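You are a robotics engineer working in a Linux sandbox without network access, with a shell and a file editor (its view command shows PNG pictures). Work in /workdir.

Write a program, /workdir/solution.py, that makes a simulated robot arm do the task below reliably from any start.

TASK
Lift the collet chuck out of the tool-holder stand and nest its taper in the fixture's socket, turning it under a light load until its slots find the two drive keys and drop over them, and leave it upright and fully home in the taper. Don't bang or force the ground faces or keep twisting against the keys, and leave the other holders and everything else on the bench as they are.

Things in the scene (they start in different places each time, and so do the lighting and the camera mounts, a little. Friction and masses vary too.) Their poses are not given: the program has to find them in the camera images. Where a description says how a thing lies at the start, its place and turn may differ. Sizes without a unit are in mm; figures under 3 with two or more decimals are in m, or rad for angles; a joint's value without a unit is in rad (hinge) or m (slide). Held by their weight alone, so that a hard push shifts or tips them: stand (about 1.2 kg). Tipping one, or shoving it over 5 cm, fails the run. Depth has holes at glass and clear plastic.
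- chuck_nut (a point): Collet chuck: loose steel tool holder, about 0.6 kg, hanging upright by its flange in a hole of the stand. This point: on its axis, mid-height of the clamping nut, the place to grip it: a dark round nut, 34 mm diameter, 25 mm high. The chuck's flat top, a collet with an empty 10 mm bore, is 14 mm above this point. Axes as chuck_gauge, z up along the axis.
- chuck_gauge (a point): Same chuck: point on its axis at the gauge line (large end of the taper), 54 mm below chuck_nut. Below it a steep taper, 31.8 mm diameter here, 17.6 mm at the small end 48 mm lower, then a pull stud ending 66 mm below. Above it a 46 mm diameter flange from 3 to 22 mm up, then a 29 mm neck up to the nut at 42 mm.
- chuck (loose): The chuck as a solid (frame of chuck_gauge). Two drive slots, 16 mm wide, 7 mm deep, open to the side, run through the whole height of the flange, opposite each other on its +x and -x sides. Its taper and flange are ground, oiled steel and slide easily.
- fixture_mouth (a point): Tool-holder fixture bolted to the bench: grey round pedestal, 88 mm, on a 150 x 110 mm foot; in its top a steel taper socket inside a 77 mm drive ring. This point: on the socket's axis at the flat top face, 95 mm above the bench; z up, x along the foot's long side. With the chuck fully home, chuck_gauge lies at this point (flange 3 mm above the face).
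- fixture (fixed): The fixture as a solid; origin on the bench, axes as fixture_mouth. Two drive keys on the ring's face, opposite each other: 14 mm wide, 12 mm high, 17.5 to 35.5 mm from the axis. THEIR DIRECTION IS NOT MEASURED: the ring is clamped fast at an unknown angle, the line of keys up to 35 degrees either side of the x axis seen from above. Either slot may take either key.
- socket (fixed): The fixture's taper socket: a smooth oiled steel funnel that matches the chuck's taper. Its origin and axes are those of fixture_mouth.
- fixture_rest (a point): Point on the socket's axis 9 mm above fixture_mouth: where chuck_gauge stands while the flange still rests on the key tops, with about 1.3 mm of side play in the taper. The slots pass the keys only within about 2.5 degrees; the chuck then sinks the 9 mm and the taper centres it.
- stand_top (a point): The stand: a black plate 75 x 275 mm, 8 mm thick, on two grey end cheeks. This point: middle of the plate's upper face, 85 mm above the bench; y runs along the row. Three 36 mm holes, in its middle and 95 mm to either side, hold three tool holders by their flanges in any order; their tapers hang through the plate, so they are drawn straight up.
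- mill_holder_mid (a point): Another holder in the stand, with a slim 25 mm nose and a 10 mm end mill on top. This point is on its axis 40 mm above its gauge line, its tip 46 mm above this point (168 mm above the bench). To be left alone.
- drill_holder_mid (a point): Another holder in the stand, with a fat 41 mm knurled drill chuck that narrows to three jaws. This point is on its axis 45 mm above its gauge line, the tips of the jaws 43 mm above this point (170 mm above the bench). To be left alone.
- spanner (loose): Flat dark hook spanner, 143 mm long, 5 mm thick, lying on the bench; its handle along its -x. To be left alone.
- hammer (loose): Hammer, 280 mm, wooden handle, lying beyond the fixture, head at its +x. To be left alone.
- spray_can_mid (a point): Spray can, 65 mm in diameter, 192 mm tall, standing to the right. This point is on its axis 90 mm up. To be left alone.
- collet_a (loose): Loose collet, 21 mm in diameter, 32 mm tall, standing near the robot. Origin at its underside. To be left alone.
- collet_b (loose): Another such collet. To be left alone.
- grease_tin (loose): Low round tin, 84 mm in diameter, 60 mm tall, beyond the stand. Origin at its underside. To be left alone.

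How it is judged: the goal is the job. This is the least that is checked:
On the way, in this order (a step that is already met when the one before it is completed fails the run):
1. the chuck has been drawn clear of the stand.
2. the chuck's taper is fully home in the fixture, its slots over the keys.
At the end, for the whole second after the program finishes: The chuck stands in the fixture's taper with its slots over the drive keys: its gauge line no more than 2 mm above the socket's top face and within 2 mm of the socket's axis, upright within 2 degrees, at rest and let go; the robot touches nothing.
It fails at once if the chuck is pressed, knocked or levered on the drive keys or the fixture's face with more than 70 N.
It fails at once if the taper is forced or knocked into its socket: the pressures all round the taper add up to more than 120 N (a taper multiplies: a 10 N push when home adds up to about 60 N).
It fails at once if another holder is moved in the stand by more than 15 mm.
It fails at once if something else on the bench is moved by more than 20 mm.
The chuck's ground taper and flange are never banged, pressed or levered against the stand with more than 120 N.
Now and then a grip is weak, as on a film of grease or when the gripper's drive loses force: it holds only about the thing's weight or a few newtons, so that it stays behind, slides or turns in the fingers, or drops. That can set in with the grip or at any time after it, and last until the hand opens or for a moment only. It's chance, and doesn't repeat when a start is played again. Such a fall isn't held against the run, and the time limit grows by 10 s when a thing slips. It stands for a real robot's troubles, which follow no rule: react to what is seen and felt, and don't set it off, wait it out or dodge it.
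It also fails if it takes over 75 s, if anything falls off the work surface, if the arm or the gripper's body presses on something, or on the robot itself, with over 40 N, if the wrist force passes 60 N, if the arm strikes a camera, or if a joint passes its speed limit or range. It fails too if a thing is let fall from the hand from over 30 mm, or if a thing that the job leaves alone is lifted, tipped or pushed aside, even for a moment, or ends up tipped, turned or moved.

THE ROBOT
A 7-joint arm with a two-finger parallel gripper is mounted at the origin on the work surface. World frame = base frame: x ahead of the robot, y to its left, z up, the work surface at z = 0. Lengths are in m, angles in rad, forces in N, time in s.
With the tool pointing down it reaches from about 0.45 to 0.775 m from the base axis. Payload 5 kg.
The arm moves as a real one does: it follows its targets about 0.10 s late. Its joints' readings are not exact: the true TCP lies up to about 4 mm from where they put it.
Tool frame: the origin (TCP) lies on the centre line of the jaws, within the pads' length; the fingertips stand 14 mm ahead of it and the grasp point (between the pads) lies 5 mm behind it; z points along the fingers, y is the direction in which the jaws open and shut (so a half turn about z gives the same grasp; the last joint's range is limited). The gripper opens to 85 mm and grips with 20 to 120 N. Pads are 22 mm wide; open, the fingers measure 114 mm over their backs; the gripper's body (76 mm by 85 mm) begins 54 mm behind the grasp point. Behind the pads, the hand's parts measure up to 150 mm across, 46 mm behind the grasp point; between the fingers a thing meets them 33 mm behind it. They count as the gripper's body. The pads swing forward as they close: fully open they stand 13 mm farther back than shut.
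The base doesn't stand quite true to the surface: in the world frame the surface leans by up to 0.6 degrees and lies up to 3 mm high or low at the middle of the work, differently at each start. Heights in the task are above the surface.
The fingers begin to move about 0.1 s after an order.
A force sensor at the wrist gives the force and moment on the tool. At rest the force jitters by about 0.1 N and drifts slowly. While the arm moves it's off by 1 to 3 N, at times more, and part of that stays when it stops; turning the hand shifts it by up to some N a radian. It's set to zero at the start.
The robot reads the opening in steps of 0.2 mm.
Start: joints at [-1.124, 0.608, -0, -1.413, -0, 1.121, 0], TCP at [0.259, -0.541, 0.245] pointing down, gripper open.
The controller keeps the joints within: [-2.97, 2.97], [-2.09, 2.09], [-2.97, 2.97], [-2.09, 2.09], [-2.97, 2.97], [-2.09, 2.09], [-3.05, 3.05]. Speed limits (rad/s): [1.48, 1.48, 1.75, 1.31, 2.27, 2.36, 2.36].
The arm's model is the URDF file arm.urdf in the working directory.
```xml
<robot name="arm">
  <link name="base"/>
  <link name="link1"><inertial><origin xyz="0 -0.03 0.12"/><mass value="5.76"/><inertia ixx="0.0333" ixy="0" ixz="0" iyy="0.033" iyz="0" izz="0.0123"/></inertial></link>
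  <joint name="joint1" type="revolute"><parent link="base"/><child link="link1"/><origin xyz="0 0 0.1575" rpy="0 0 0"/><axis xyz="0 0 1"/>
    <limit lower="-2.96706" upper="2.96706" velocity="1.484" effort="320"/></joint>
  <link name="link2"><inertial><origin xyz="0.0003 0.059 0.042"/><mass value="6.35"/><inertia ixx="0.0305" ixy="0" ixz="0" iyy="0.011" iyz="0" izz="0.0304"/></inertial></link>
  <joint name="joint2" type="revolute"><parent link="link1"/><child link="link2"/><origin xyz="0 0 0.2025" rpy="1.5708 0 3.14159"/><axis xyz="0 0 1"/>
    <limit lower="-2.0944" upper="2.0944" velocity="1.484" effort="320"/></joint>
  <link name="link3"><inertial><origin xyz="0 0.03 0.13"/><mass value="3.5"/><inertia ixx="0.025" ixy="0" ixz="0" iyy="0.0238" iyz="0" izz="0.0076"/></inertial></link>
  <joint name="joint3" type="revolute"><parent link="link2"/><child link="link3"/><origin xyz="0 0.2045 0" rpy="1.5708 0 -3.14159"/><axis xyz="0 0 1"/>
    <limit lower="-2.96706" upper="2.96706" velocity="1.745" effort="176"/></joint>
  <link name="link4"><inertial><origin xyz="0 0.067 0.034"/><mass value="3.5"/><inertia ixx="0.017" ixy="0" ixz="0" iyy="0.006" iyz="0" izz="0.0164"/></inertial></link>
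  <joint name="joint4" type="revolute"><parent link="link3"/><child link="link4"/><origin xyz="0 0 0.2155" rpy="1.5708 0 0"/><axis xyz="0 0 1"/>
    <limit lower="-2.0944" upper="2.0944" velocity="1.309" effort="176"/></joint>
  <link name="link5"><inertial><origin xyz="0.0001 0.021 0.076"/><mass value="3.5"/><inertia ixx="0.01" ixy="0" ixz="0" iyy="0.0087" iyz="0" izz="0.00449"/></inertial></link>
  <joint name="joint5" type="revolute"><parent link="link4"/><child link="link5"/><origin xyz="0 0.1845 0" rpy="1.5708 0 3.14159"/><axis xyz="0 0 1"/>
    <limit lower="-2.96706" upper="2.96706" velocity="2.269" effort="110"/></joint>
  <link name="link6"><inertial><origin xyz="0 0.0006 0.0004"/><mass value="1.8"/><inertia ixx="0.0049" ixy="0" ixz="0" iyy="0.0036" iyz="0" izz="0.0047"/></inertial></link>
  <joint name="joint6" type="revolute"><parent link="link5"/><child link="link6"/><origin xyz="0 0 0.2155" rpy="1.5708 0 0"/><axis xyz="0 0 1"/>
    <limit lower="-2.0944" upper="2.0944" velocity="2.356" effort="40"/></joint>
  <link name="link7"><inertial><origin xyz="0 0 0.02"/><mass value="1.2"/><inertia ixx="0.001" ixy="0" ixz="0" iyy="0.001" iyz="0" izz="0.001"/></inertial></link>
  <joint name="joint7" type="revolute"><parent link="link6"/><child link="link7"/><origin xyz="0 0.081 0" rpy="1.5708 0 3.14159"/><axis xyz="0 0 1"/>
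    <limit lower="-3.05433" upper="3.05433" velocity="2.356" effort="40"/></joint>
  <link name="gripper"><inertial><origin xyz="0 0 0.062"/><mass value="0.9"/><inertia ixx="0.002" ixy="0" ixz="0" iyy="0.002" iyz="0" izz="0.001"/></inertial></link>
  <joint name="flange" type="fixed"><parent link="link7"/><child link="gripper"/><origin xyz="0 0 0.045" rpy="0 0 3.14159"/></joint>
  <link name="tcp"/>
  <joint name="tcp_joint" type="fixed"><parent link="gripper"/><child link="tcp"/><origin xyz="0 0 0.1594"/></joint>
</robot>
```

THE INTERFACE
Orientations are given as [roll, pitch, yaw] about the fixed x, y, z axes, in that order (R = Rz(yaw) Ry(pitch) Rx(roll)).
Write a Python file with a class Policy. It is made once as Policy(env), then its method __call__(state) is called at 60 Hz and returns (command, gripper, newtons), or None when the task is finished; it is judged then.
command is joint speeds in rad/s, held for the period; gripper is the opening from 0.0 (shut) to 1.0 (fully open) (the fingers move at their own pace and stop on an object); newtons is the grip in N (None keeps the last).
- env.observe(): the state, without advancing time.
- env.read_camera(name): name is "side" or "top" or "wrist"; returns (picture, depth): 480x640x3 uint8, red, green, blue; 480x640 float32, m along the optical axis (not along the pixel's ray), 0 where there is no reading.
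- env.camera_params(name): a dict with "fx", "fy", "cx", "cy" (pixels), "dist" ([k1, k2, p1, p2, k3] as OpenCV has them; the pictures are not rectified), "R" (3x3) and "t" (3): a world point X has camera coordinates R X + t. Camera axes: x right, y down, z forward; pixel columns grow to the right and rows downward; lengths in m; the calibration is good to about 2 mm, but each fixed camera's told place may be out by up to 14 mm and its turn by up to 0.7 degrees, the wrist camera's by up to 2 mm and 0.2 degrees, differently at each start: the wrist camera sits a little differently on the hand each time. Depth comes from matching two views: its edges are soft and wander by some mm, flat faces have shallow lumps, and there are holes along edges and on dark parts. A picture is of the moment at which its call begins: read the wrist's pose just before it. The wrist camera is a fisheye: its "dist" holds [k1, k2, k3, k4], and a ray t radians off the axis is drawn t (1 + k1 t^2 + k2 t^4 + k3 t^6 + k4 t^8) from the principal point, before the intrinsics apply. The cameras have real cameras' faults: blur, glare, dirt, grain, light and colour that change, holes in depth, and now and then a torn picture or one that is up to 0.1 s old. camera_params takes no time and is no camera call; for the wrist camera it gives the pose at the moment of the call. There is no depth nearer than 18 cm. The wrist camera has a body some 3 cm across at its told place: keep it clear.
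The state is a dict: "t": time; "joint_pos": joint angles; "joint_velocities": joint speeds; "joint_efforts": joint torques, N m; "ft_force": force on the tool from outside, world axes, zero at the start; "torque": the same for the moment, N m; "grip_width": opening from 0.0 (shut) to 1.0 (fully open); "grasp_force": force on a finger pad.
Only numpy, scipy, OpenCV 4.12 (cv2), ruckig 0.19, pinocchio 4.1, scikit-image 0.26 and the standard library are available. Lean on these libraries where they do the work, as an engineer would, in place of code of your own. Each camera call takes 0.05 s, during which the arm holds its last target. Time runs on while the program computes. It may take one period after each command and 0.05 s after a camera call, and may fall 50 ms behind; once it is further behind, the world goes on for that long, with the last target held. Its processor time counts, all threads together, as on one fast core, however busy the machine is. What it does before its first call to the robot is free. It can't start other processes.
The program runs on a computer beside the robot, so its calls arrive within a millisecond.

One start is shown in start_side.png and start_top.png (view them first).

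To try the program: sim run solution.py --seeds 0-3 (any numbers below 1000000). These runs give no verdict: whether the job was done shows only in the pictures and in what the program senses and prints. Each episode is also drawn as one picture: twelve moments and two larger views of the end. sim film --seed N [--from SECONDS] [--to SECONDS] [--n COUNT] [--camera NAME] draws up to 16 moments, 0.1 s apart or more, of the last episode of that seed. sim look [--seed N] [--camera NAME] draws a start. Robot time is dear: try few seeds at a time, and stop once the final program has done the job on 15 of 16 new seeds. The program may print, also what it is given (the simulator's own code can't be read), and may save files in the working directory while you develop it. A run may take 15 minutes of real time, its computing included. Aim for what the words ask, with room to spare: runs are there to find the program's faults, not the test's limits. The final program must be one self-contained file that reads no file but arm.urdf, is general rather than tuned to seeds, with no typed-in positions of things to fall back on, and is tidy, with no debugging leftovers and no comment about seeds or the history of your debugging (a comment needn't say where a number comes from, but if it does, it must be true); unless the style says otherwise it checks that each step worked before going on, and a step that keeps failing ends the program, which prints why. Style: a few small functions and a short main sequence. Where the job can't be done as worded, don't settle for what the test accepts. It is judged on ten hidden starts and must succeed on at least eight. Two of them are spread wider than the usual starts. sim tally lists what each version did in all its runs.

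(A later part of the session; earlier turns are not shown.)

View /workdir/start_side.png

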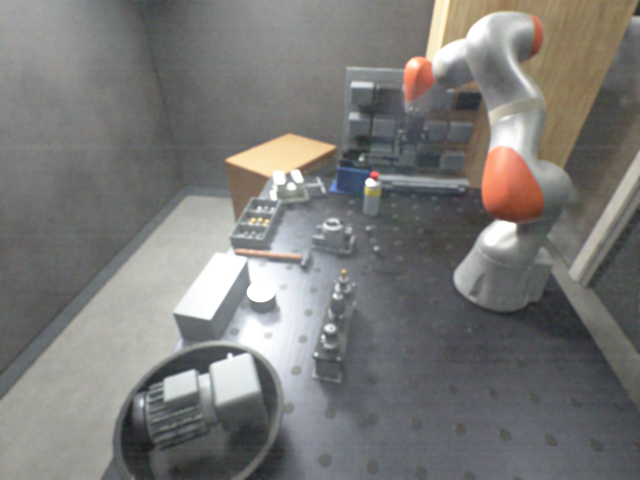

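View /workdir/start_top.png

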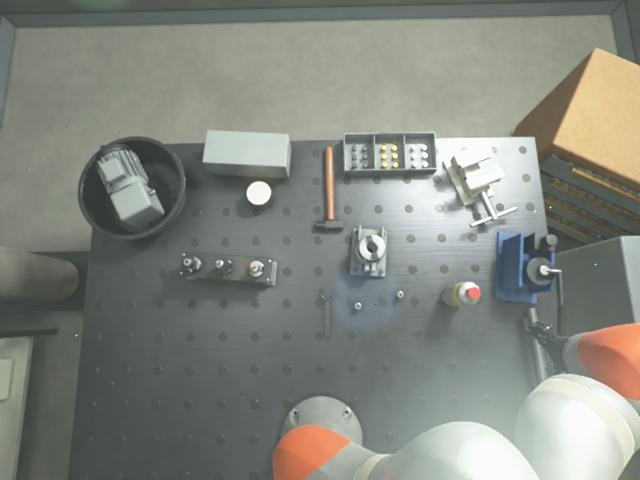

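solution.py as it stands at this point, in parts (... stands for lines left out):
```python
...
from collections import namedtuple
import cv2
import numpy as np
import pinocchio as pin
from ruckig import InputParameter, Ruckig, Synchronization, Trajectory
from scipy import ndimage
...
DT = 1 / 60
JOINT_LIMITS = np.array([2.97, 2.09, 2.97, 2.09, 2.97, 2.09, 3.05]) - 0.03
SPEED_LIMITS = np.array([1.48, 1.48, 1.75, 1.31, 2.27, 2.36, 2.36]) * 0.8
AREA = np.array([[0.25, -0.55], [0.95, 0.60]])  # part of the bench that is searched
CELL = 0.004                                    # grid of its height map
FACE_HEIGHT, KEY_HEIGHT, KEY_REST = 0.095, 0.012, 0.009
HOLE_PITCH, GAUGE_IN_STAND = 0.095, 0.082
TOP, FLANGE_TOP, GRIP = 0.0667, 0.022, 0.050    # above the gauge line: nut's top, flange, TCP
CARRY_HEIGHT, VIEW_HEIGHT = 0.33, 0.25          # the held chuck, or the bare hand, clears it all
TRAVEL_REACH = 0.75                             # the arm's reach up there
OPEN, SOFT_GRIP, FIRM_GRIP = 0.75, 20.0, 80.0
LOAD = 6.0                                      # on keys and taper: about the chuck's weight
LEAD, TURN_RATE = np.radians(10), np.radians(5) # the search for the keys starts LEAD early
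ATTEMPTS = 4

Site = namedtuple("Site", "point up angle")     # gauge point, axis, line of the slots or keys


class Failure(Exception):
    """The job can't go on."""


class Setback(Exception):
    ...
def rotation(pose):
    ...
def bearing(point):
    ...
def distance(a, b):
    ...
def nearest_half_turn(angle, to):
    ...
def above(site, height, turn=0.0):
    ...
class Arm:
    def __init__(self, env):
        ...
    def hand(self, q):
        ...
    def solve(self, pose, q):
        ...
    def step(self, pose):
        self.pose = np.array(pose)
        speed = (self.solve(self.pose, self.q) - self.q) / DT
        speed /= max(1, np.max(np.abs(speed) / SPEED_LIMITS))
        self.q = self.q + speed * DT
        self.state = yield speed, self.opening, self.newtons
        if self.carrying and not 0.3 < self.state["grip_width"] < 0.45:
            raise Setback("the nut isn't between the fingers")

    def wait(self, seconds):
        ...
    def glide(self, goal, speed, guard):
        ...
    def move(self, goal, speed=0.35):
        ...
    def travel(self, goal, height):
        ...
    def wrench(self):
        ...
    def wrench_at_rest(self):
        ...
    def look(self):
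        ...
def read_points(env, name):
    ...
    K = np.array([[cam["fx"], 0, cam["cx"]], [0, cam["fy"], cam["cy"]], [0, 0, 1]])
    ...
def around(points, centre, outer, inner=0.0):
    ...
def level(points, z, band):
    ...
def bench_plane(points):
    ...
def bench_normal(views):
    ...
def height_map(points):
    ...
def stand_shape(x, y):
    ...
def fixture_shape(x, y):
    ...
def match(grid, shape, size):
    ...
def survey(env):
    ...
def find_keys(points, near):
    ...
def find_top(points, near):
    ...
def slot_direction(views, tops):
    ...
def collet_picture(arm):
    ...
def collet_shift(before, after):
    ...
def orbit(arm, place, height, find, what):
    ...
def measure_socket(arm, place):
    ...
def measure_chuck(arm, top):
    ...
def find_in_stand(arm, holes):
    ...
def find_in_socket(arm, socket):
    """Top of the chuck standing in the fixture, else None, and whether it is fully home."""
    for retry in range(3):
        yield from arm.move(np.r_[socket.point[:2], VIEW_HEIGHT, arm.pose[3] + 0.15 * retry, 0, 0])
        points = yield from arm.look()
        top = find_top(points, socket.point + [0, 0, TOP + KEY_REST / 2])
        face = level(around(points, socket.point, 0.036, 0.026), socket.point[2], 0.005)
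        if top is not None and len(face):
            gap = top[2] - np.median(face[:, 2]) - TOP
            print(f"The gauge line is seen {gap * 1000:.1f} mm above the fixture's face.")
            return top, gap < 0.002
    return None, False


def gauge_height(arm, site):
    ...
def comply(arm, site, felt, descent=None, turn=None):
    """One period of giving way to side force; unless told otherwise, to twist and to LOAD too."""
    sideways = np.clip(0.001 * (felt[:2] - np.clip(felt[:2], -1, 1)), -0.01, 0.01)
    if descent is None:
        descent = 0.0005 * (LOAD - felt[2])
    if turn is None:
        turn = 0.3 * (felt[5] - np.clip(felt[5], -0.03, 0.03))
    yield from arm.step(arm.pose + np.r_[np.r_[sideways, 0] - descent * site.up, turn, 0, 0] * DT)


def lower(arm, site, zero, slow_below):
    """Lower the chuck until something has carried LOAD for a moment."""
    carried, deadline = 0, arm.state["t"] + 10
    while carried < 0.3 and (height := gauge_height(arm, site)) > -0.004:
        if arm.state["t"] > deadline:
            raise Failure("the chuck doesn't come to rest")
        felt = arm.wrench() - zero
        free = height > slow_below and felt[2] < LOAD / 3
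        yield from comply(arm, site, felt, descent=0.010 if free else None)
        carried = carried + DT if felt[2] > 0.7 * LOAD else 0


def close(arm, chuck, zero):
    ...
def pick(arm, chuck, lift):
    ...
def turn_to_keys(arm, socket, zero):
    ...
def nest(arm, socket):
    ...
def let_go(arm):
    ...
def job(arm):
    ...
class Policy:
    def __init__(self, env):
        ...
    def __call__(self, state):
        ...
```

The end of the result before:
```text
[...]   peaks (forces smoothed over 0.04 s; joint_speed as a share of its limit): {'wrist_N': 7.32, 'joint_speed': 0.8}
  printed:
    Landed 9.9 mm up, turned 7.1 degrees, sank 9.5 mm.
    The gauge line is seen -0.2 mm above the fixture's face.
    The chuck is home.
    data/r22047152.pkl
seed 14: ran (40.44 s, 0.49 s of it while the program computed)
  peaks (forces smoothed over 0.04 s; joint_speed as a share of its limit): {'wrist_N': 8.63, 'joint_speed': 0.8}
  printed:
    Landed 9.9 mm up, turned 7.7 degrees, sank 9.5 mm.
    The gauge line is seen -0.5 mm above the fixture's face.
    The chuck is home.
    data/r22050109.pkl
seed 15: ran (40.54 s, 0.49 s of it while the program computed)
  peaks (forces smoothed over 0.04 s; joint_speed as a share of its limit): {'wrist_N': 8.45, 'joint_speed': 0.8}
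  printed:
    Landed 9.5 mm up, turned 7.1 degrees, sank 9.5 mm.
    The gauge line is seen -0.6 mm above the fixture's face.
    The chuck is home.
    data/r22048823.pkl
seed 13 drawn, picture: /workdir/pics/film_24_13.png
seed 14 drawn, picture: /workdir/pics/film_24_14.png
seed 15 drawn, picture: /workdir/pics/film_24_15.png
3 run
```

```bash
cd /workdir; python3 plot.py data/r21986425.pkl 18 39;python3 plot.py data/r22050109.pkl 18 41 m2.png
```

View /workdir/m.png

View /workdir/m2.png

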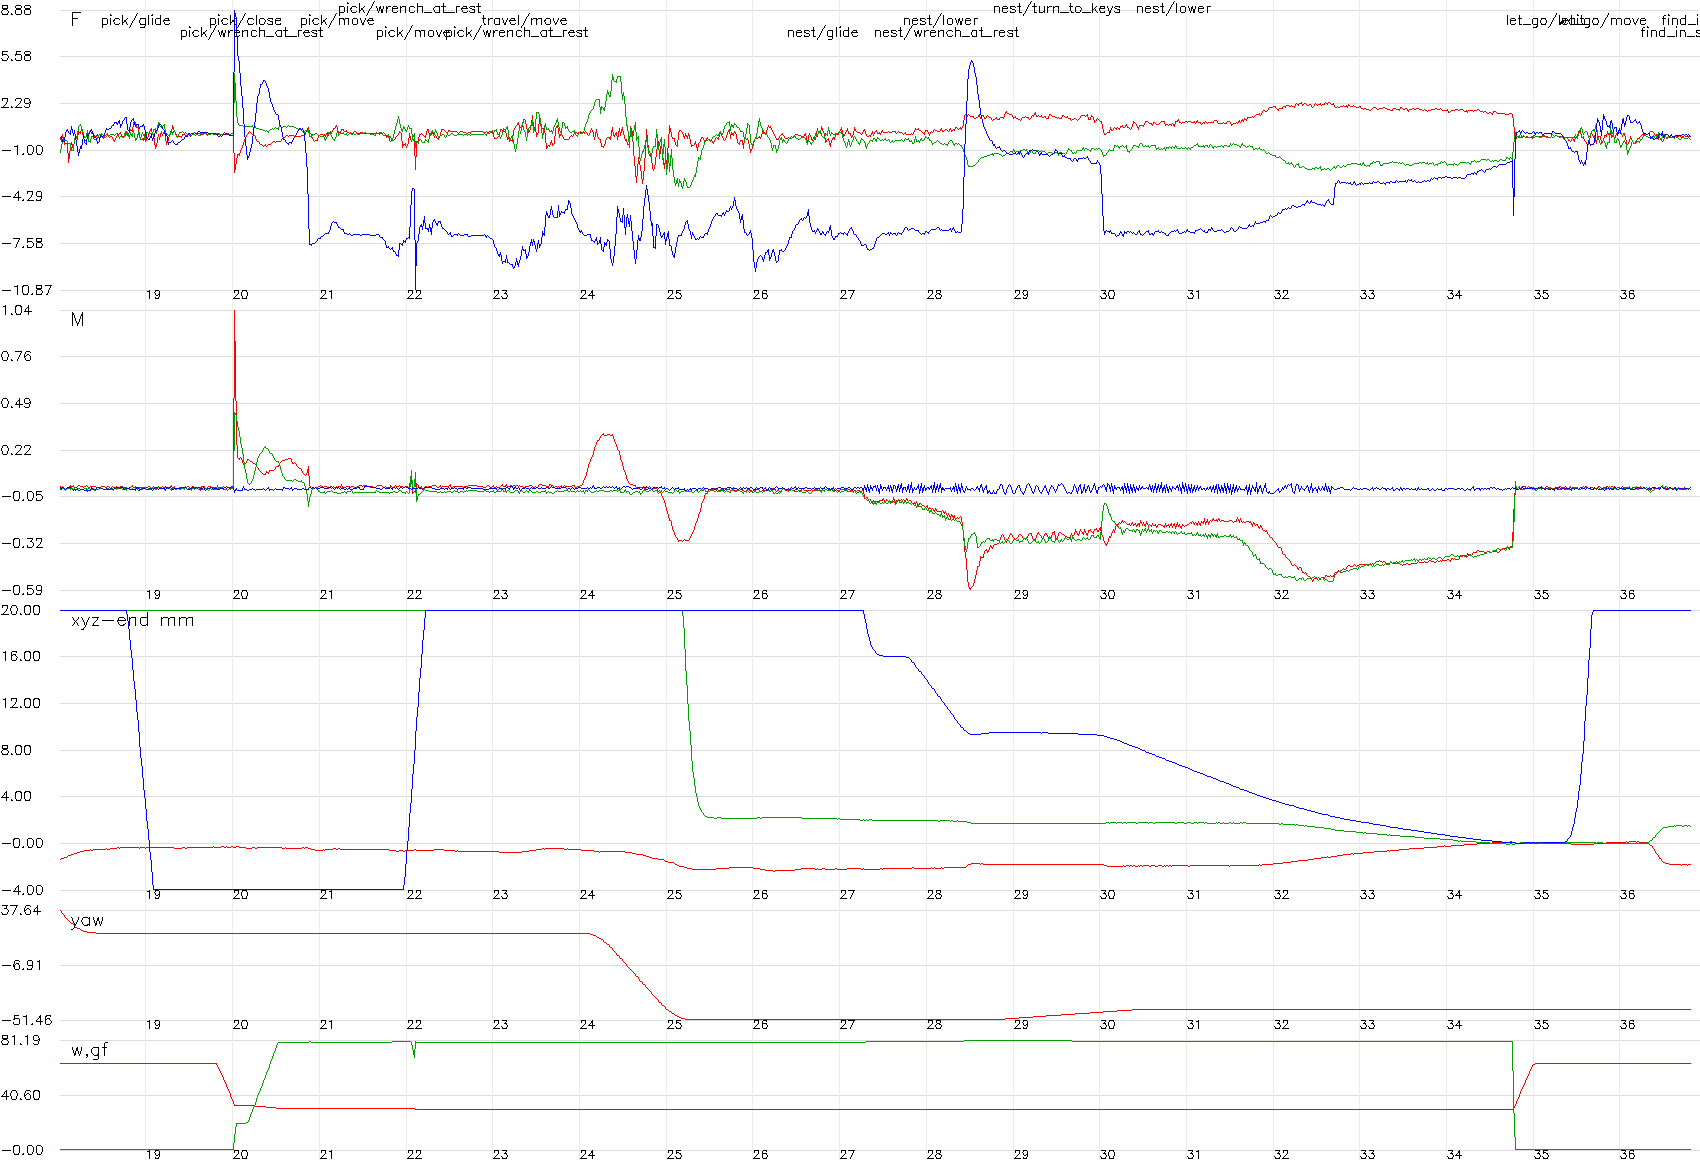

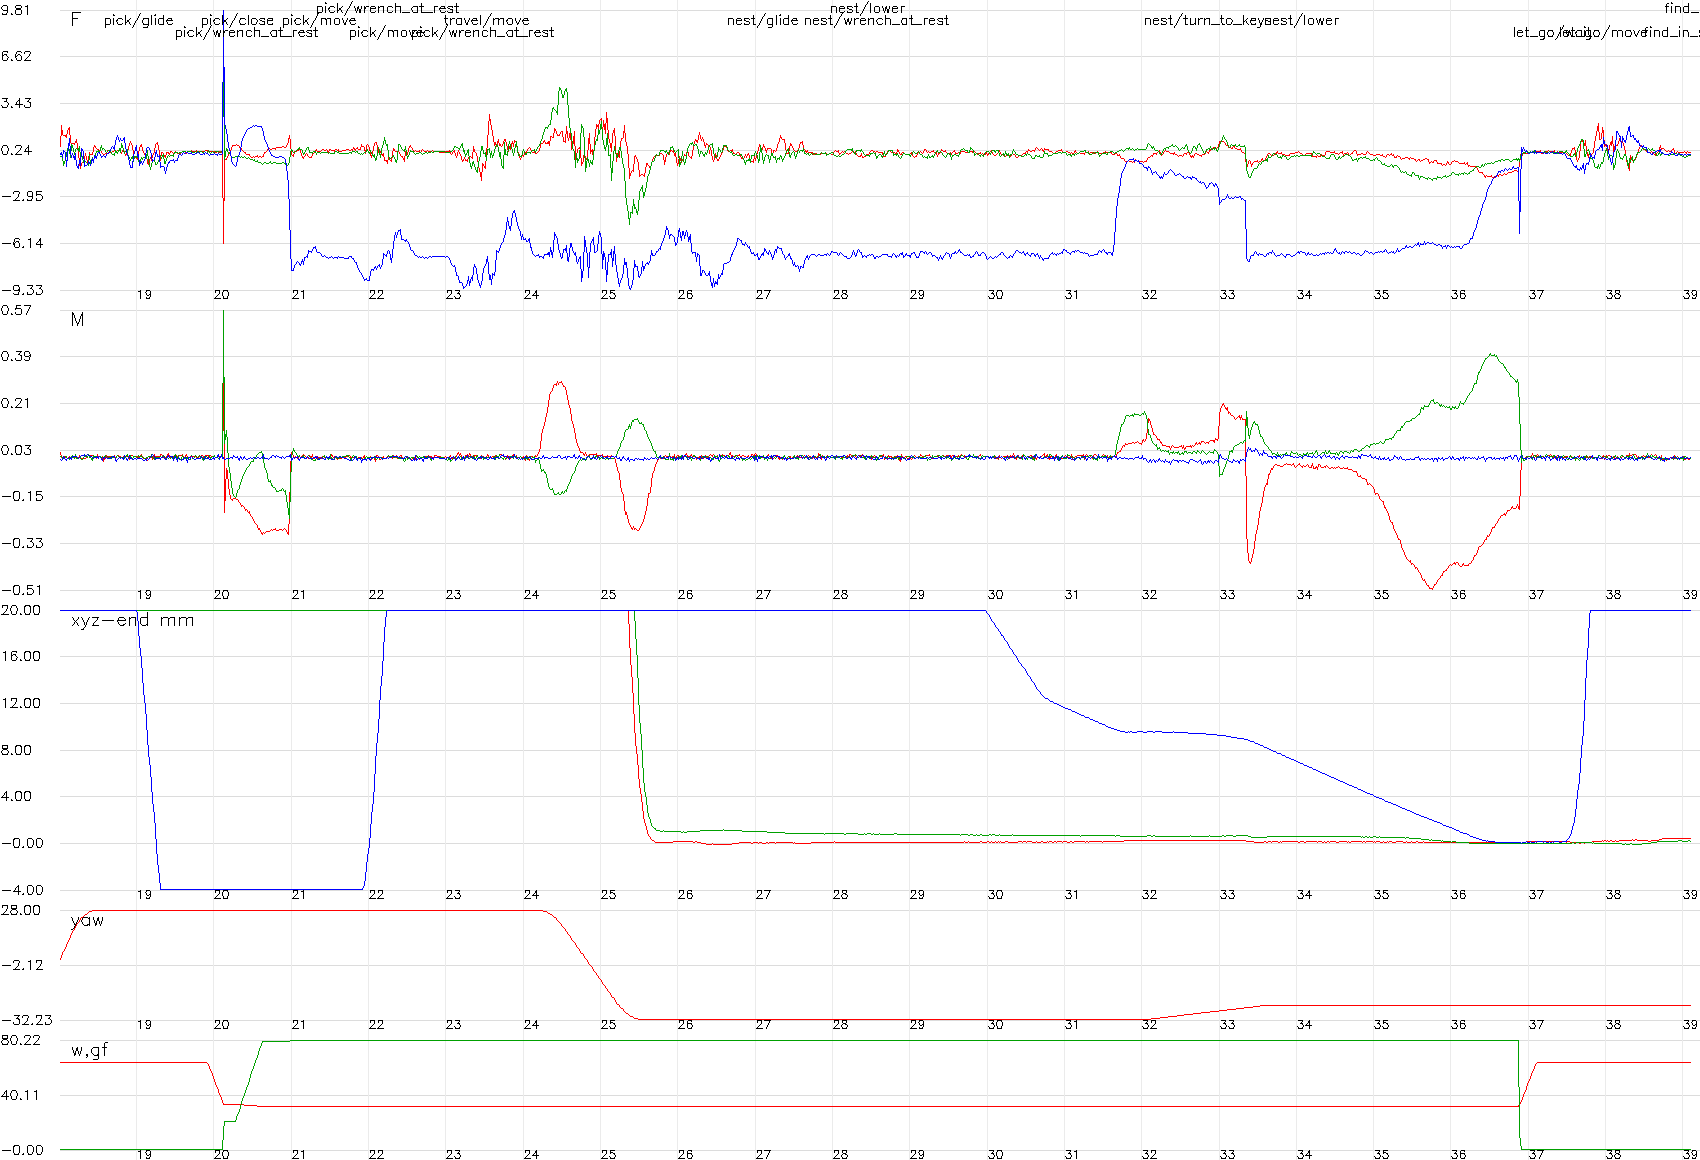

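```bash
cd /workdir; python3 - <<'E'
s=open('solution.py').read()
def rep(a,b):
    global s
    assert s.count(a)==1,a
    s=s.replace(a,b)
rep('raise Failure("the chuck doesn\'t come to rest")','raise Setback("the chuck didn\'t come to rest")')
rep('''    """One period of giving way to side force; unless told otherwise, to twist and to LOAD too."""''',
'''    """One period of giving way to side force and, unless rates are given, to twist and load."""''')
rep('''Site = namedtuple("Site", "point up angle")     # gauge point, axis, line of the slots or keys''','''Site = namedtuple("Site", "point up angle")     # gauge point or mouth, axis, line of slots or keys''')
rep('''    arm.pose[3] + 0.15 * retry''' if False else '''arm.pose[3] + 0.15 * retry, 0, 0])''','''socket.angle + 0.2 * retry, 0, 0])''')
rep('''            raise Setback("the nut isn't between the fingers")''','''            raise Setback("the nut wasn't between the fingers")''')
open('solution.py','w').write(s)
E
sed -n '1,135p;255,420p' solution.py; awk 'length>105' solution.py; wc -l solution.py
```

```bash
cd /workdir; sim run solution.py --seeds 100-107
```

```text
"""Move the collet chuck from its stand into the fixture's taper, slots over the drive keys.

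The top camera finds the stand and the fixture roughly, the wrist camera measures them, and
the last centimetres are done by feel. Motions are generators that yield one command a period.
A hand pose is [x, y, z, yaw, tilt about x, tilt about y]; with no tilt the hand points down.
"""
from collections import namedtuple

import cv2
import numpy as np
import pinocchio as pin
from ruckig import InputParameter, Ruckig, Synchronization, Trajectory
from scipy import ndimage

cv2.setNumThreads(1)

DT = 1 / 60
JOINT_LIMITS = np.array([2.97, 2.09, 2.97, 2.09, 2.97, 2.09, 3.05]) - 0.03
SPEED_LIMITS = np.array([1.48, 1.48, 1.75, 1.31, 2.27, 2.36, 2.36]) * 0.8
AREA = np.array([[0.25, -0.55], [0.95, 0.60]])  # part of the bench that is searched
CELL = 0.004                                    # grid of its height map

FACE_HEIGHT, KEY_HEIGHT, KEY_REST = 0.095, 0.012, 0.009
HOLE_PITCH, GAUGE_IN_STAND = 0.095, 0.082
TOP, FLANGE_TOP, GRIP = 0.0667, 0.022, 0.050    # above the gauge line: nut's top, flange, TCP

CARRY_HEIGHT, VIEW_HEIGHT = 0.33, 0.25          # the held chuck, or the bare hand, clears it all
TRAVEL_REACH = 0.75                             # the arm's reach up there
OPEN, SOFT_GRIP, FIRM_GRIP = 0.75, 20.0, 80.0
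LOAD = 6.0                                      # on keys and taper: about the chuck's weight
LEAD, TURN_RATE = np.radians(10), np.radians(5) # the search for the keys starts LEAD early
ATTEMPTS = 4

Site = namedtuple("Site", "point up angle")     # gauge point or mouth, axis, line of slots or keys


class Failure(Exception):
    """The job can't go on."""


class Setback(Exception):
    """This attempt went wrong; another may work."""


# ---------------------------------------------------------------- the arm

def rotation(pose):
    return pin.exp3(np.r_[pose[4:], 0]) @ pin.rpy.rpyToMatrix(np.pi, 0, pose[3])


def bearing(point):
    return np.arctan2(point[1], point[0])


def distance(a, b):
    return np.linalg.norm(a[:2] - b[:2])


def nearest_half_turn(angle, to):
    return to + (angle - to + np.pi / 2) % np.pi - np.pi / 2


def above(site, height, turn=0.0):
    """Hand pose that holds the chuck's gauge line `height` above the site."""
    point = site.point + site.up * (GRIP + height)
    return np.r_[point, site.angle + turn, -site.up[1], site.up[0]]


class Arm:
    def __init__(self, env):
        self.env, self.state = env, env.observe()
        self.model = pin.buildModelFromUrdf("arm.urdf")
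        self.data, self.tcp = self.model.createData(), self.model.getFrameId("tcp")
        self.q = np.array(self.state["joint_pos"])
        hand = self.hand(self.q)
        self.pose = np.r_[hand.translation, bearing(hand.rotation[:, 0]), 0, 0]
        self.opening, self.newtons, self.carrying = 1.0, SOFT_GRIP, False

    def hand(self, q):
        pin.framesForwardKinematics(self.model, self.data, q)
        return self.data.oMf[self.tcp].copy()

    def solve(self, pose, q):
        """Joints for a pose close to that of q, with the elbow kept up."""
        for _ in range(2):
            hand = self.hand(q)
            error = np.r_[pose[:3] - hand.translation, pin.log3(rotation(pose) @ hand.rotation.T)]
            J = pin.computeFrameJacobian(self.model, self.data, q, self.tcp, pin.LOCAL_WORLD_ALIGNED)
            elbow = q * [0, 0, -0.05, 0, 0, 0, 0]
            q = q + elbow + J.T @ np.linalg.solve(J @ J.T + 1e-5 * np.eye(6), error - J @ elbow)
        return np.clip(q, -JOINT_LIMITS, JOINT_LIMITS)

    def step(self, pose):
        self.pose = np.array(pose)
        speed = (self.solve(self.pose, self.q) - self.q) / DT
        speed /= max(1, np.max(np.abs(speed) / SPEED_LIMITS))
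        self.q = self.q + speed * DT
        self.state = yield speed, self.opening, self.newtons
        if self.carrying and not 0.3 < self.state["grip_width"] < 0.45:
            raise Setback("the nut wasn't between the fingers")

    def wait(self, seconds):
        for _ in range(round(seconds / DT)):
            yield from self.step(self.pose)

    def glide(self, goal, speed, guard):
        """Go in a straight line; False if stopped by a force of more than `guard`."""
        ends, path = InputParameter(6), Trajectory(6)
        ends.current_position, ends.target_position = list(self.pose), list(goal)
        ends.max_velocity = [speed, speed, speed, 1.7, 0.8, 0.8]
        ends.max_acceleration = [1.0, 1.0, 0.6, 5.0, 2.0, 2.0]
        ends.max_jerk = [6.0, 6.0, 4.0, 30.0, 12.0, 12.0]
        ends.synchronization = Synchronization.Phase
        Ruckig(6).calculate(ends, path)
        start = self.state["ft_force"]
        for t in np.arange(DT, path.duration + DT, DT):
            yield from self.step(path.at_time(min(t, path.duration))[0])
            if np.linalg.norm(self.state["ft_force"] - start) > guard:
                return False
        return True

    def move(self, goal, speed=0.35):
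        if not (yield from self.glide(goal, speed, 30)):
            raise Failure("the hand met something on its way")
        if np.linalg.norm(self.hand(self.q).translation - goal[:3]) > 0.005:
            raise Failure(f"{np.round(goal[:3], 3)} is out of reach")

    def travel(self, goal, height):
        """Go up to `height`, across and down to the goal."""
        for pose in (self.pose.copy(), np.array(goal)):
            pose[:2] *= min(1, TRAVEL_REACH / np.hypot(*pose[:2]))
            pose[2] = height
            yield from self.move(pose)
        yield from self.move(goal)

    for radius, band in ((0.04, 0.010), (0.025, 0.003), (0.022, 0.002)):
        disc = level(around(points, centre, radius), centre[2], band)
        if len(disc) < 300:
            return None
        centre = np.r_[disc[:, :2].mean(axis=0), np.median(disc[:, 2])]
    rise = around(points, centre, 0.013)[:, 2] - centre[2]
    flat = len(rise) > 200 and np.mean(abs(rise) < 0.002) > 0.6 and np.mean(rise > 0.003) < 0.1
    return centre if flat else None


def slot_direction(views, tops):
    """Direction of the 16 mm wide strip through the axis that holds the least of the flange."""
    flange = np.vstack([level(around(points, top, 0.024, 0.018) - top, FLANGE_TOP - TOP, 0.002)
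                        for points, top in zip(views, tops)])
    angles = np.radians(np.arange(180))
    across = np.abs(flange[:, :2] @ [-np.sin(angles), np.cos(angles)])
    return angles[np.argmin(np.clip(0.010 - across, 0, 0.004).sum(axis=0))]


def collet_picture(arm):
    """Grey picture of the place between the fingers where the held chuck's collet shows."""
    cam, hand = arm.env.camera_params("wrist"), arm.hand(arm.q)
    x, y, z = cam["R"] @ hand.act(np.array([0, 0, GRIP - TOP])) + cam["t"]
    centre = cam["cx"] + cam["fx"] * np.arctan(x / z), cam["cy"] + cam["fy"] * np.arctan(y / z)
    grey = cv2.cvtColor(arm.env.read_camera("wrist")[0], cv2.COLOR_RGB2GRAY)
    return cv2.getRectSubPix(grey, (161, 161), centre)


def collet_shift(before, after):
    """Pixels by which the collet moved between two such pictures."""
    scores = cv2.matchTemplate(after, before[50:-50, 50:-50], cv2.TM_CCOEFF_NORMED)
    return np.linalg.norm(np.subtract(cv2.minMaxLoc(scores)[3], 50))


# ---------------------------------------------------------------- the steps

def orbit(arm, place, height, find, what):
    """Three views, a third of a turn apart: the camera's mounting error cancels in their mean."""
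    views, finds = [], []
    way = 1 if arm.pose[3] < bearing(place) else -1
    for turn in way * np.radians([-120, 0, 120]):
        for retry in range(3):
            pose = np.r_[place[:2], height + 0.02 * retry, bearing(place) + turn + 0.15 * retry, 0, 0]
            far = distance(arm.pose, place) > 0.15
            yield from (arm.travel(pose, VIEW_HEIGHT) if far else arm.move(pose))
            points = yield from arm.look()
            if (found := find(points, place)) is not None:
                break
        else:
            raise Failure(f"the wrist camera doesn't show {what}")
        views.append(points)
        finds.append(found)
    return views, np.array(finds)


def measure_socket(arm, place):
    views, finds = yield from orbit(arm, place, FACE_HEIGHT + 0.115, find_keys, "the drive keys")
    keys = np.median(nearest_half_turn(finds[:, 3], finds[0, 3]))
    return Site(finds[:, :3].mean(axis=0), bench_normal(views), nearest_half_turn(keys, bearing(place)))


def measure_chuck(arm, top):
    views, tops = yield from orbit(arm, top, top[2] + 0.07, find_top, "the chuck's top")
    up, slots = bench_normal(views), slot_direction(views, tops)
    return Site(tops.mean(axis=0) - TOP * up, up, nearest_half_turn(slots, bearing(top)))


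def find_in_stand(arm, holes):
    """Top of the chuck hanging in the stand: seen from over the middle, else from over each end."""
    yaw = nearest_half_turn(bearing(holes[2] - holes[0]) + np.pi / 2, bearing(holes[1]))
    for place in holes[[1, 0, 2]]:
        yield from arm.travel(np.r_[place, VIEW_HEIGHT, yaw, 0, 0], VIEW_HEIGHT)
        points = yield from arm.look()
        plane = bench_plane(points)
        for hole in holes:
            top = find_top(points, np.r_[hole, plane @ np.r_[hole, 1] + GAUGE_IN_STAND + TOP])
            if top is not None:
                return top
    raise Failure("the chuck stands neither in the stand nor in the fixture")


def find_in_socket(arm, socket):
    """Top of the chuck standing in the fixture, else None, and whether it is fully home."""
    for retry in range(3):
        yield from arm.move(np.r_[socket.point[:2], VIEW_HEIGHT, socket.angle + 0.2 * retry, 0, 0])
        points = yield from arm.look()
        top = find_top(points, socket.point + [0, 0, TOP + KEY_REST / 2])
        face = level(around(points, socket.point, 0.036, 0.026), socket.point[2], 0.005)
        if top is not None and len(face):
            gap = top[2] - np.median(face[:, 2]) - TOP
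            print(f"The gauge line is seen {gap * 1000:.1f} mm above the fixture's face.")
            return top, gap < 0.002
    return None, False


def gauge_height(arm, site):
    return arm.pose[2] - site.point[2] - GRIP


def comply(arm, site, felt, descent=None, turn=None):
    """One period of giving way to side force and, unless rates are given, to twist and load."""
    sideways = np.clip(0.001 * (felt[:2] - np.clip(felt[:2], -1, 1)), -0.01, 0.01)
    if descent is None:
        descent = 0.0005 * (LOAD - felt[2])
    if turn is None:
        turn = 0.3 * (felt[5] - np.clip(felt[5], -0.03, 0.03))
    yield from arm.step(arm.pose + np.r_[np.r_[sideways, 0] - descent * site.up, turn, 0, 0] * DT)


def lower(arm, site, zero, slow_below):
    """Lower the chuck until something has carried LOAD for a moment."""
    carried, deadline = 0, arm.state["t"] + 10
    while carried < 0.3 and (height := gauge_height(arm, site)) > -0.004:
        if arm.state["t"] > deadline:
            raise Setback("the chuck didn't come to rest")
        felt = arm.wrench() - zero
        free = height > slow_below and felt[2] < LOAD / 3
        yield from comply(arm, site, felt, descent=0.010 if free else None)
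        carried = carried + DT if felt[2] > 0.7 * LOAD else 0


def close(arm, chuck, zero):
    """Close softly, then firmly, giving way as the pads swing forward and press on the chuck."""
    arm.opening = 0.0
    for t in np.arange(0, 1.0, DT):
        arm.newtons = float(np.interp(t, [0.45, 0.8], [SOFT_GRIP, FIRM_GRIP]))
        yield from comply(arm, chuck, arm.wrench() - zero)
    arm.carrying = True


def pick(arm, chuck, lift):
    """Grip the nut and draw the chuck straight up; set it down again if it slides in the grip."""
    arm.opening = OPEN
    yield from arm.move(above(chuck, 0.05))
    if not (yield from arm.glide(above(chuck, 0), 0.08, 10)):
        raise Setback("the fingers met something on their way to the nut")
    empty = yield from arm.wrench_at_rest()
    zero = empty - [0, 0, LOAD, 0, 0, 0]
    yield from close(arm, chuck, zero)
    gripped = collet_picture(arm)
    for height, speed in ((0.008, 0.03), (lift, 0.10)):
        yield from arm.move(above(chuck, height), speed)
        held = yield from arm.wrench_at_rest()
        shift = min(collet_shift(gripped, collet_picture(arm)) for _ in range(2))
        if empty[2] - held[2] < LOAD / 2 or shift > 4:
            yield from lower(arm, chuck, zero, 0.003)
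            raise Setback("the chuck slid in the fingers")


def turn_to_keys(arm, socket, zero):
    """Turn the chuck on the key tops under LOAD until it begins to drop or a key stops it."""
    rest = gauge_height(arm, socket)
    while arm.pose[3] < socket.angle + LEAD:
        felt = arm.wrench() - zero
        if rest - gauge_height(arm, socket) > 0.0013 or abs(felt[5]) > 0.15:
            return
        yield from comply(arm, socket, felt, turn=TURN_RATE)
    raise Setback("the slots weren't felt to find the keys")


def nest(arm, socket):
    """Enter the socket, land on the keys, turn until the slots take them and sink home."""
    if not (yield from arm.glide(above(socket, 0.040, -LEAD), 0.06, 8)):
        yield from arm.move(arm.pose + [0, 0, 0.01, 0, 0, 0], 0.05)
    zero = yield from arm.wrench_at_rest()
    yield from lower(arm, socket, zero, KEY_REST + 0.004)
474 solution.py
```

```text
seed 100: ran (41.61 s, 0.54 s of it while the program computed)
  peaks (forces smoothed over 0.04 s; joint_speed as a share of its limit): {'wrist_N': 6.43, 'joint_speed': 0.8}
  printed:
    Landed 9.7 mm up, turned 8.0 degrees, sank 9.5 mm.
    The gauge line is seen -0.7 mm above the fixture's face.
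    The chuck is home.
seed 101: ran (56.51 s, 0.53 s of it while the program computed)
  peaks (forces smoothed over 0.04 s; joint_speed as a share of its limit): {'wrist_N': 8.9, 'joint_speed': 0.8}
  printed:
    At 22.9 s the chuck slid in the fingers.
    Landed 9.8 mm up, turned 7.5 degrees, sank 9.5 mm.
    The gauge line is seen -0.5 mm above the fixture's face.
    The chuck is home.
seed 102: ran (41.35 s, 0.48 s of it while the program computed)
  peaks (forces smoothed over 0.04 s; joint_speed as a share of its limit): {'wrist_N': 8.13, 'joint_speed': 0.8}
  printed:
    Landed 9.7 mm up, turned 6.2 degrees, sank 9.5 mm.
    The gauge line is seen -0.1 mm above the fixture's face.
    The chuck is home.
seed 103: ran (42.28 s, 0.55 s of it while the program computed)
  peaks (forces smoothed over 0.04 s; joint_speed as a share of its limit): {'wrist_N': 6.42, 'joint_speed': 0.8}
  printed:
    Landed 9.5 mm up, turned 7.3 degrees, sank 9.5 mm.
    The gauge line is seen -0.4 mm above the fixture's face.
    The chuck is home.
seed 104: ran (41.18 s, 0.49 s of it while the program computed)
  peaks (forces smoothed over 0.04 s; joint_speed as a share of its limit): {'wrist_N': 7.63, 'joint_speed': 0.8}
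  printed:
    Landed 9.7 mm up, turned 6.8 degrees, sank 9.5 mm.
    The gauge line is seen -0.2 mm above the fixture's face.
    The chuck is home.
seed 105: ran (41.29 s, 0.51 s of it while the program computed)
  peaks (forces smoothed over 0.04 s; joint_speed as a share of its limit): {'wrist_N': 8.5, 'joint_speed': 0.8}
  printed:
    Landed 9.9 mm up, turned 7.2 degrees, sank 9.5 mm.
    The gauge line is seen -0.5 mm above the fixture's face.
    The chuck is home.
seed 106: ran (41.1 s, 0.5 s of it while the program computed)
  peaks (forces smoothed over 0.04 s; joint_speed as a share of its limit): {'wrist_N': 8.09, 'joint_speed': 0.8}
  printed:
    Landed 9.9 mm up, turned 7.9 degrees, sank 9.6 mm.
    The gauge line is seen -0.2 mm above the fixture's face.
    The chuck is home.
seed 107: ran (41.13 s, 0.53 s of it while the program computed)
  peaks (forces smoothed over 0.04 s; joint_speed as a share of its limit): {'wrist_N': 6.73, 'joint_speed': 0.8}
  printed:
    Landed 9.6 mm up, turned 6.5 degrees, sank 9.5 mm.
    The gauge line is seen -0.5 mm above the fixture's face.
    The chuck is home.
seed 100 drawn, picture: /workdir/pics/film_32_100.png
seed 101 drawn, picture: /workdir/pics/film_32_101.png
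seed 102 drawn, picture: /workdir/pics/film_32_102.png
seed 103 drawn, picture: /workdir/pics/film_32_103.png
seed 104 drawn, picture: /workdir/pics/film_32_104.png
seed 105 drawn, picture: /workdir/pics/film_32_105.png
seed 106 drawn, picture: /workdir/pics/film_32_106.png
seed 107 drawn, picture: /workdir/pics/film_32_107.png
8 run
```

```bash
cd /workdir; sim run solution.py --seeds 108-115; sim tally solution.py
```

View /workdir/pics/film_32_101.png

```text
seed 108: ran (41.47 s, 0.28 s of it while the program computed)
  peaks (forces smoothed over 0.04 s; joint_speed as a share of its limit): {'wrist_N': 8.94, 'joint_speed': 0.8}
  printed:
    Landed 9.9 mm up, turned 8.9 degrees, sank 9.6 mm.
    The gauge line is seen -0.3 mm above the fixture's face.
    The chuck is home.
seed 109: ran (40.6 s, 0.43 s of it while the program computed)
  peaks (forces smoothed over 0.04 s; joint_speed as a share of its limit): {'wrist_N': 8.43, 'joint_speed': 0.8}
  printed:
    Landed 10.2 mm up, turned 7.2 degrees, sank 9.5 mm.
    The gauge line is seen -0.5 mm above the fixture's face.
    The chuck is home.
seed 110: ran (41.45 s, 0.5 s of it while the program computed)
  peaks (forces smoothed over 0.04 s; joint_speed as a share of its limit): {'wrist_N': 8.63, 'joint_speed': 0.8}
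  printed:
    Landed 10.1 mm up, turned 8.5 degrees, sank 9.6 mm.
    The gauge line is seen -0.7 mm above the fixture's face.
    The chuck is home.
seed 111: ran (40.86 s, 0.47 s of it while the program computed)
  peaks (forces smoothed over 0.04 s; joint_speed as a share of its limit): {'wrist_N': 7.52, 'joint_speed': 0.8}
  printed:
    Landed 10.0 mm up, turned 7.7 degrees, sank 9.6 mm.
    The gauge line is seen -0.4 mm above the fixture's face.
    The chuck is home.
seed 112: ran (41.43 s, 0.51 s of it while the program computed)
  peaks (forces smoothed over 0.04 s; joint_speed as a share of its limit): {'wrist_N': 7.76, 'joint_speed': 0.8}
  printed:
    Landed 9.5 mm up, turned 10.2 degrees, sank 9.6 mm.
    The gauge line is seen -0.7 mm above the fixture's face.
    The chuck is home.
seed 113: ran (40.57 s, 0.52 s of it while the program computed)
  peaks (forces smoothed over 0.04 s; joint_speed as a share of its limit): {'wrist_N': 8.06, 'joint_speed': 0.77}
  printed:
    Landed 16.1 mm up, turned 10.0 degrees, sank 9.6 mm.
    The gauge line is seen -0.5 mm above the fixture's face.
    The chuck is home.
seed 114: ran (40.38 s, 0.52 s of it while the program computed)
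  peaks (forces smoothed over 0.04 s; joint_speed as a share of its limit): {'wrist_N': 7.24, 'joint_speed': 0.8}
  printed:
    Landed 9.8 mm up, turned 7.5 degrees, sank 9.5 mm.
    The gauge line is seen -0.3 mm above the fixture's face.
    The chuck is home.
seed 115: ran (41.67 s, 0.5 s of it while the program computed)
  peaks (forces smoothed over 0.04 s; joint_speed as a share of its limit): {'wrist_N': 8.14, 'joint_speed': 0.8}
  printed:
    Landed 9.6 mm up, turned 7.1 degrees, sank 9.5 mm.
    The gauge line is seen -0.5 mm above the fixture's face.
    The chuck is home.
seed 108 drawn, picture: /workdir/pics/film_40_108.png
seed 109 drawn, picture: /workdir/pics/film_40_109.png
seed 110 drawn, picture: /workdir/pics/film_40_110.png
seed 111 drawn, picture: /workdir/pics/film_40_111.png
seed 112 drawn, picture: /workdir/pics/film_40_112.png
seed 113 drawn, picture: /workdir/pics/film_40_113.png
seed 114 drawn, picture: /workdir/pics/film_40_114.png
seed 115 drawn, picture: /workdir/pics/film_40_115.png
8 run
version 1, grab.py: 4 runs, on seeds 0-3; peak wrist force 0 N, highest fall 0 mm, largest shift of a thing to be left alone 0 mm
version 2, grab2.py: 4 runs, on seeds 0-3; peak wrist force 2 N, highest fall 0 mm, largest shift of a thing to be left alone 0 mm
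version 3, exp1.py: 3 runs, on seeds 0-2; peak wrist force 9 N, highest fall 2 mm, largest shift of a thing to be left alone 0 mm
version 4, dev.py: 6 runs, on seeds 4-9; peak wrist force 10 N, highest fall 0 mm, largest shift of a thing to be left alone 0 mm
version 5, dev_a.py: 1 runs, on seeds 10; peak wrist force 10 N, highest fall 0 mm, largest shift of a thing to be left alone 0 mm
version 6, dev_b.py: 1 runs, on seeds 11; peak wrist force 18 N, highest fall 0 mm, largest shift of a thing to be left alone 0 mm
version 7, dev_c.py: 1 runs, on seeds 12; peak wrist force 7 N, highest fall 0 mm, largest shift of a thing to be left alone 0 mm
version 8, dev_b.py: 1 runs, on seeds 11; peak wrist force 9 N, highest fall 0 mm, largest shift of a thing to be left alone 0 mm
version 9, dev.py: 3 runs, on seeds 13-15; peak wrist force 9 N, highest fall 0 mm, largest shift of a thing to be left alone 0 mm
version 10, solution.py as it stands: 16 runs, on seeds 100-115; peak wrist force 9 N, highest fall 0 mm, largest shift of a thing to be left alone 0 mm
```

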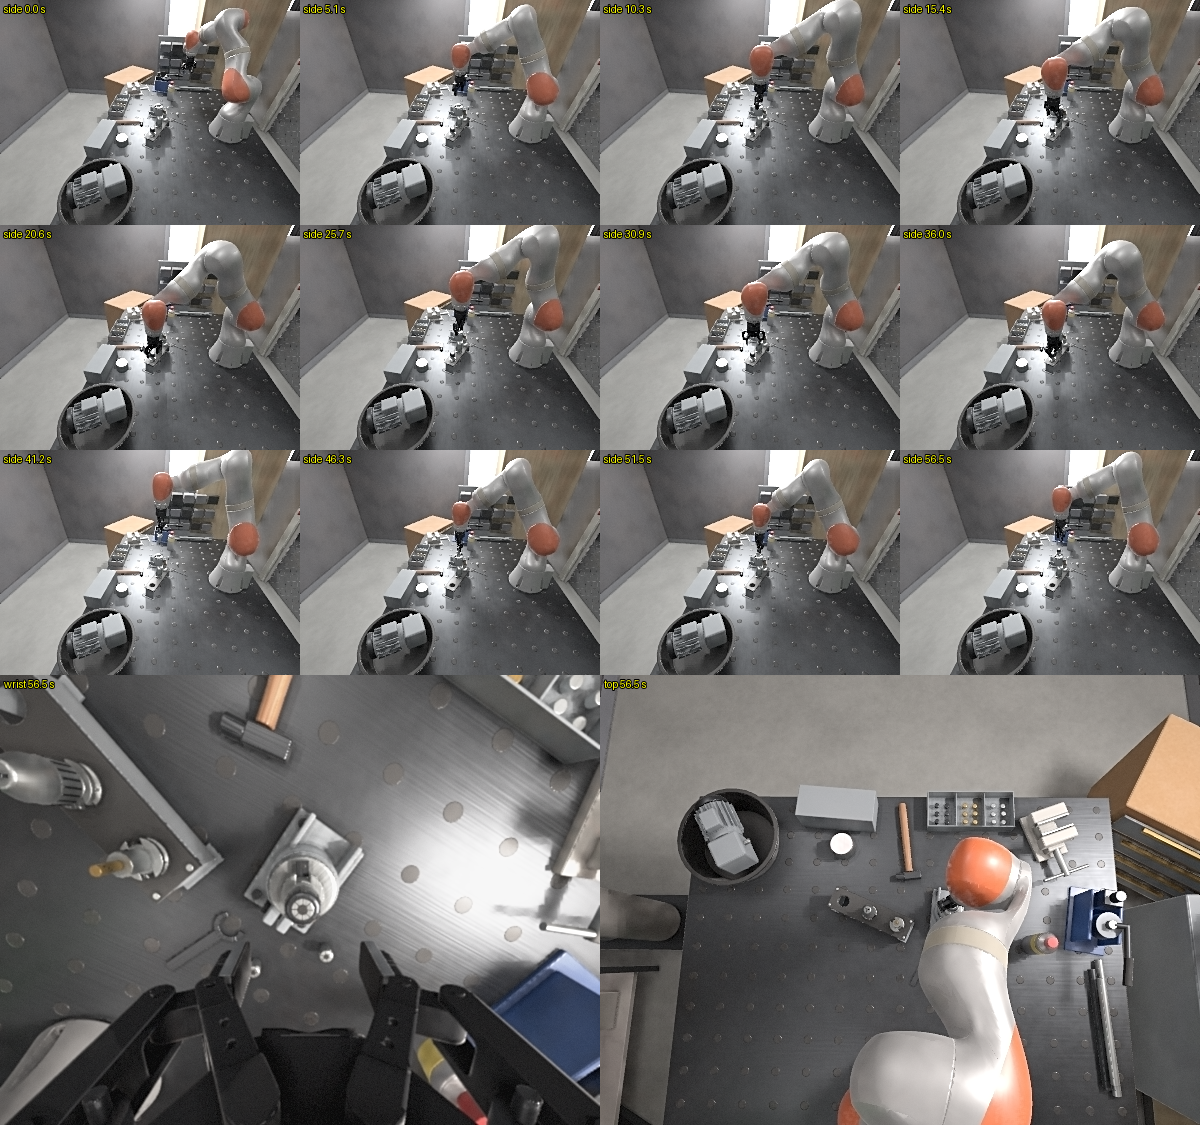

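```bash
cd /workdir; python3 - <<'E'
import cv2,glob,numpy as np
f=sorted(glob.glob('pics/film_32_1*')+glob.glob('pics/film_40_1*'))
a=[cv2.resize(cv2.imread(x)[800:980,210:390],None,fx=2,fy=2,interpolation=cv2.INTER_CUBIC) for x in f]
cv2.imwrite('pics/ends.png',np.vstack([np.hstack(a[i:i+4]) for i in range(0,16,4)]))
E
mkdir -p dev && mv base.py dev*.py exp1.py f[abc].py grab*.py hooks.py plot.py t[0-9l].py v[0-9].py out_*.txt m*.png w?.png data dev/; grep -n "DBG\|seed" solution.py; ls
```

View /workdir/pics/ends.png

```text
arm.urdf
dev
pics
solution.py
start_side.png
start_top.png
```

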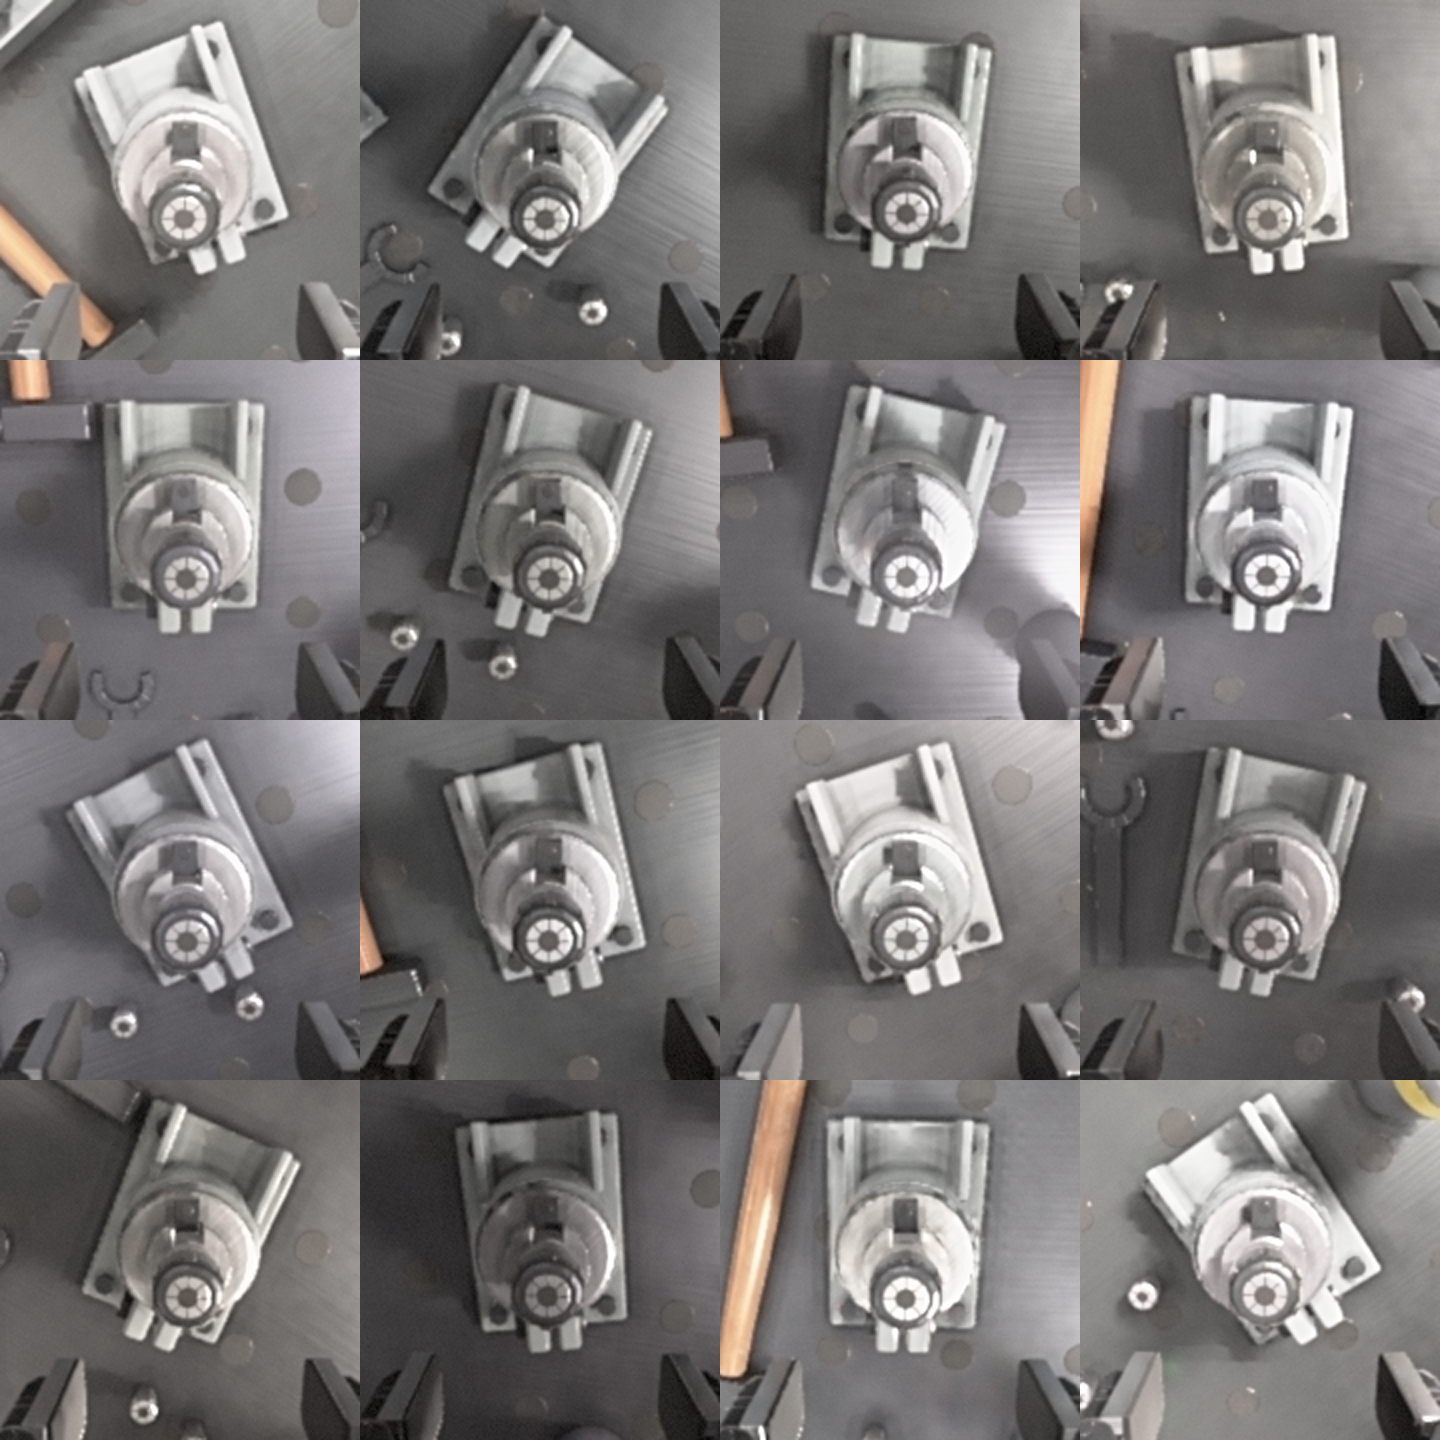

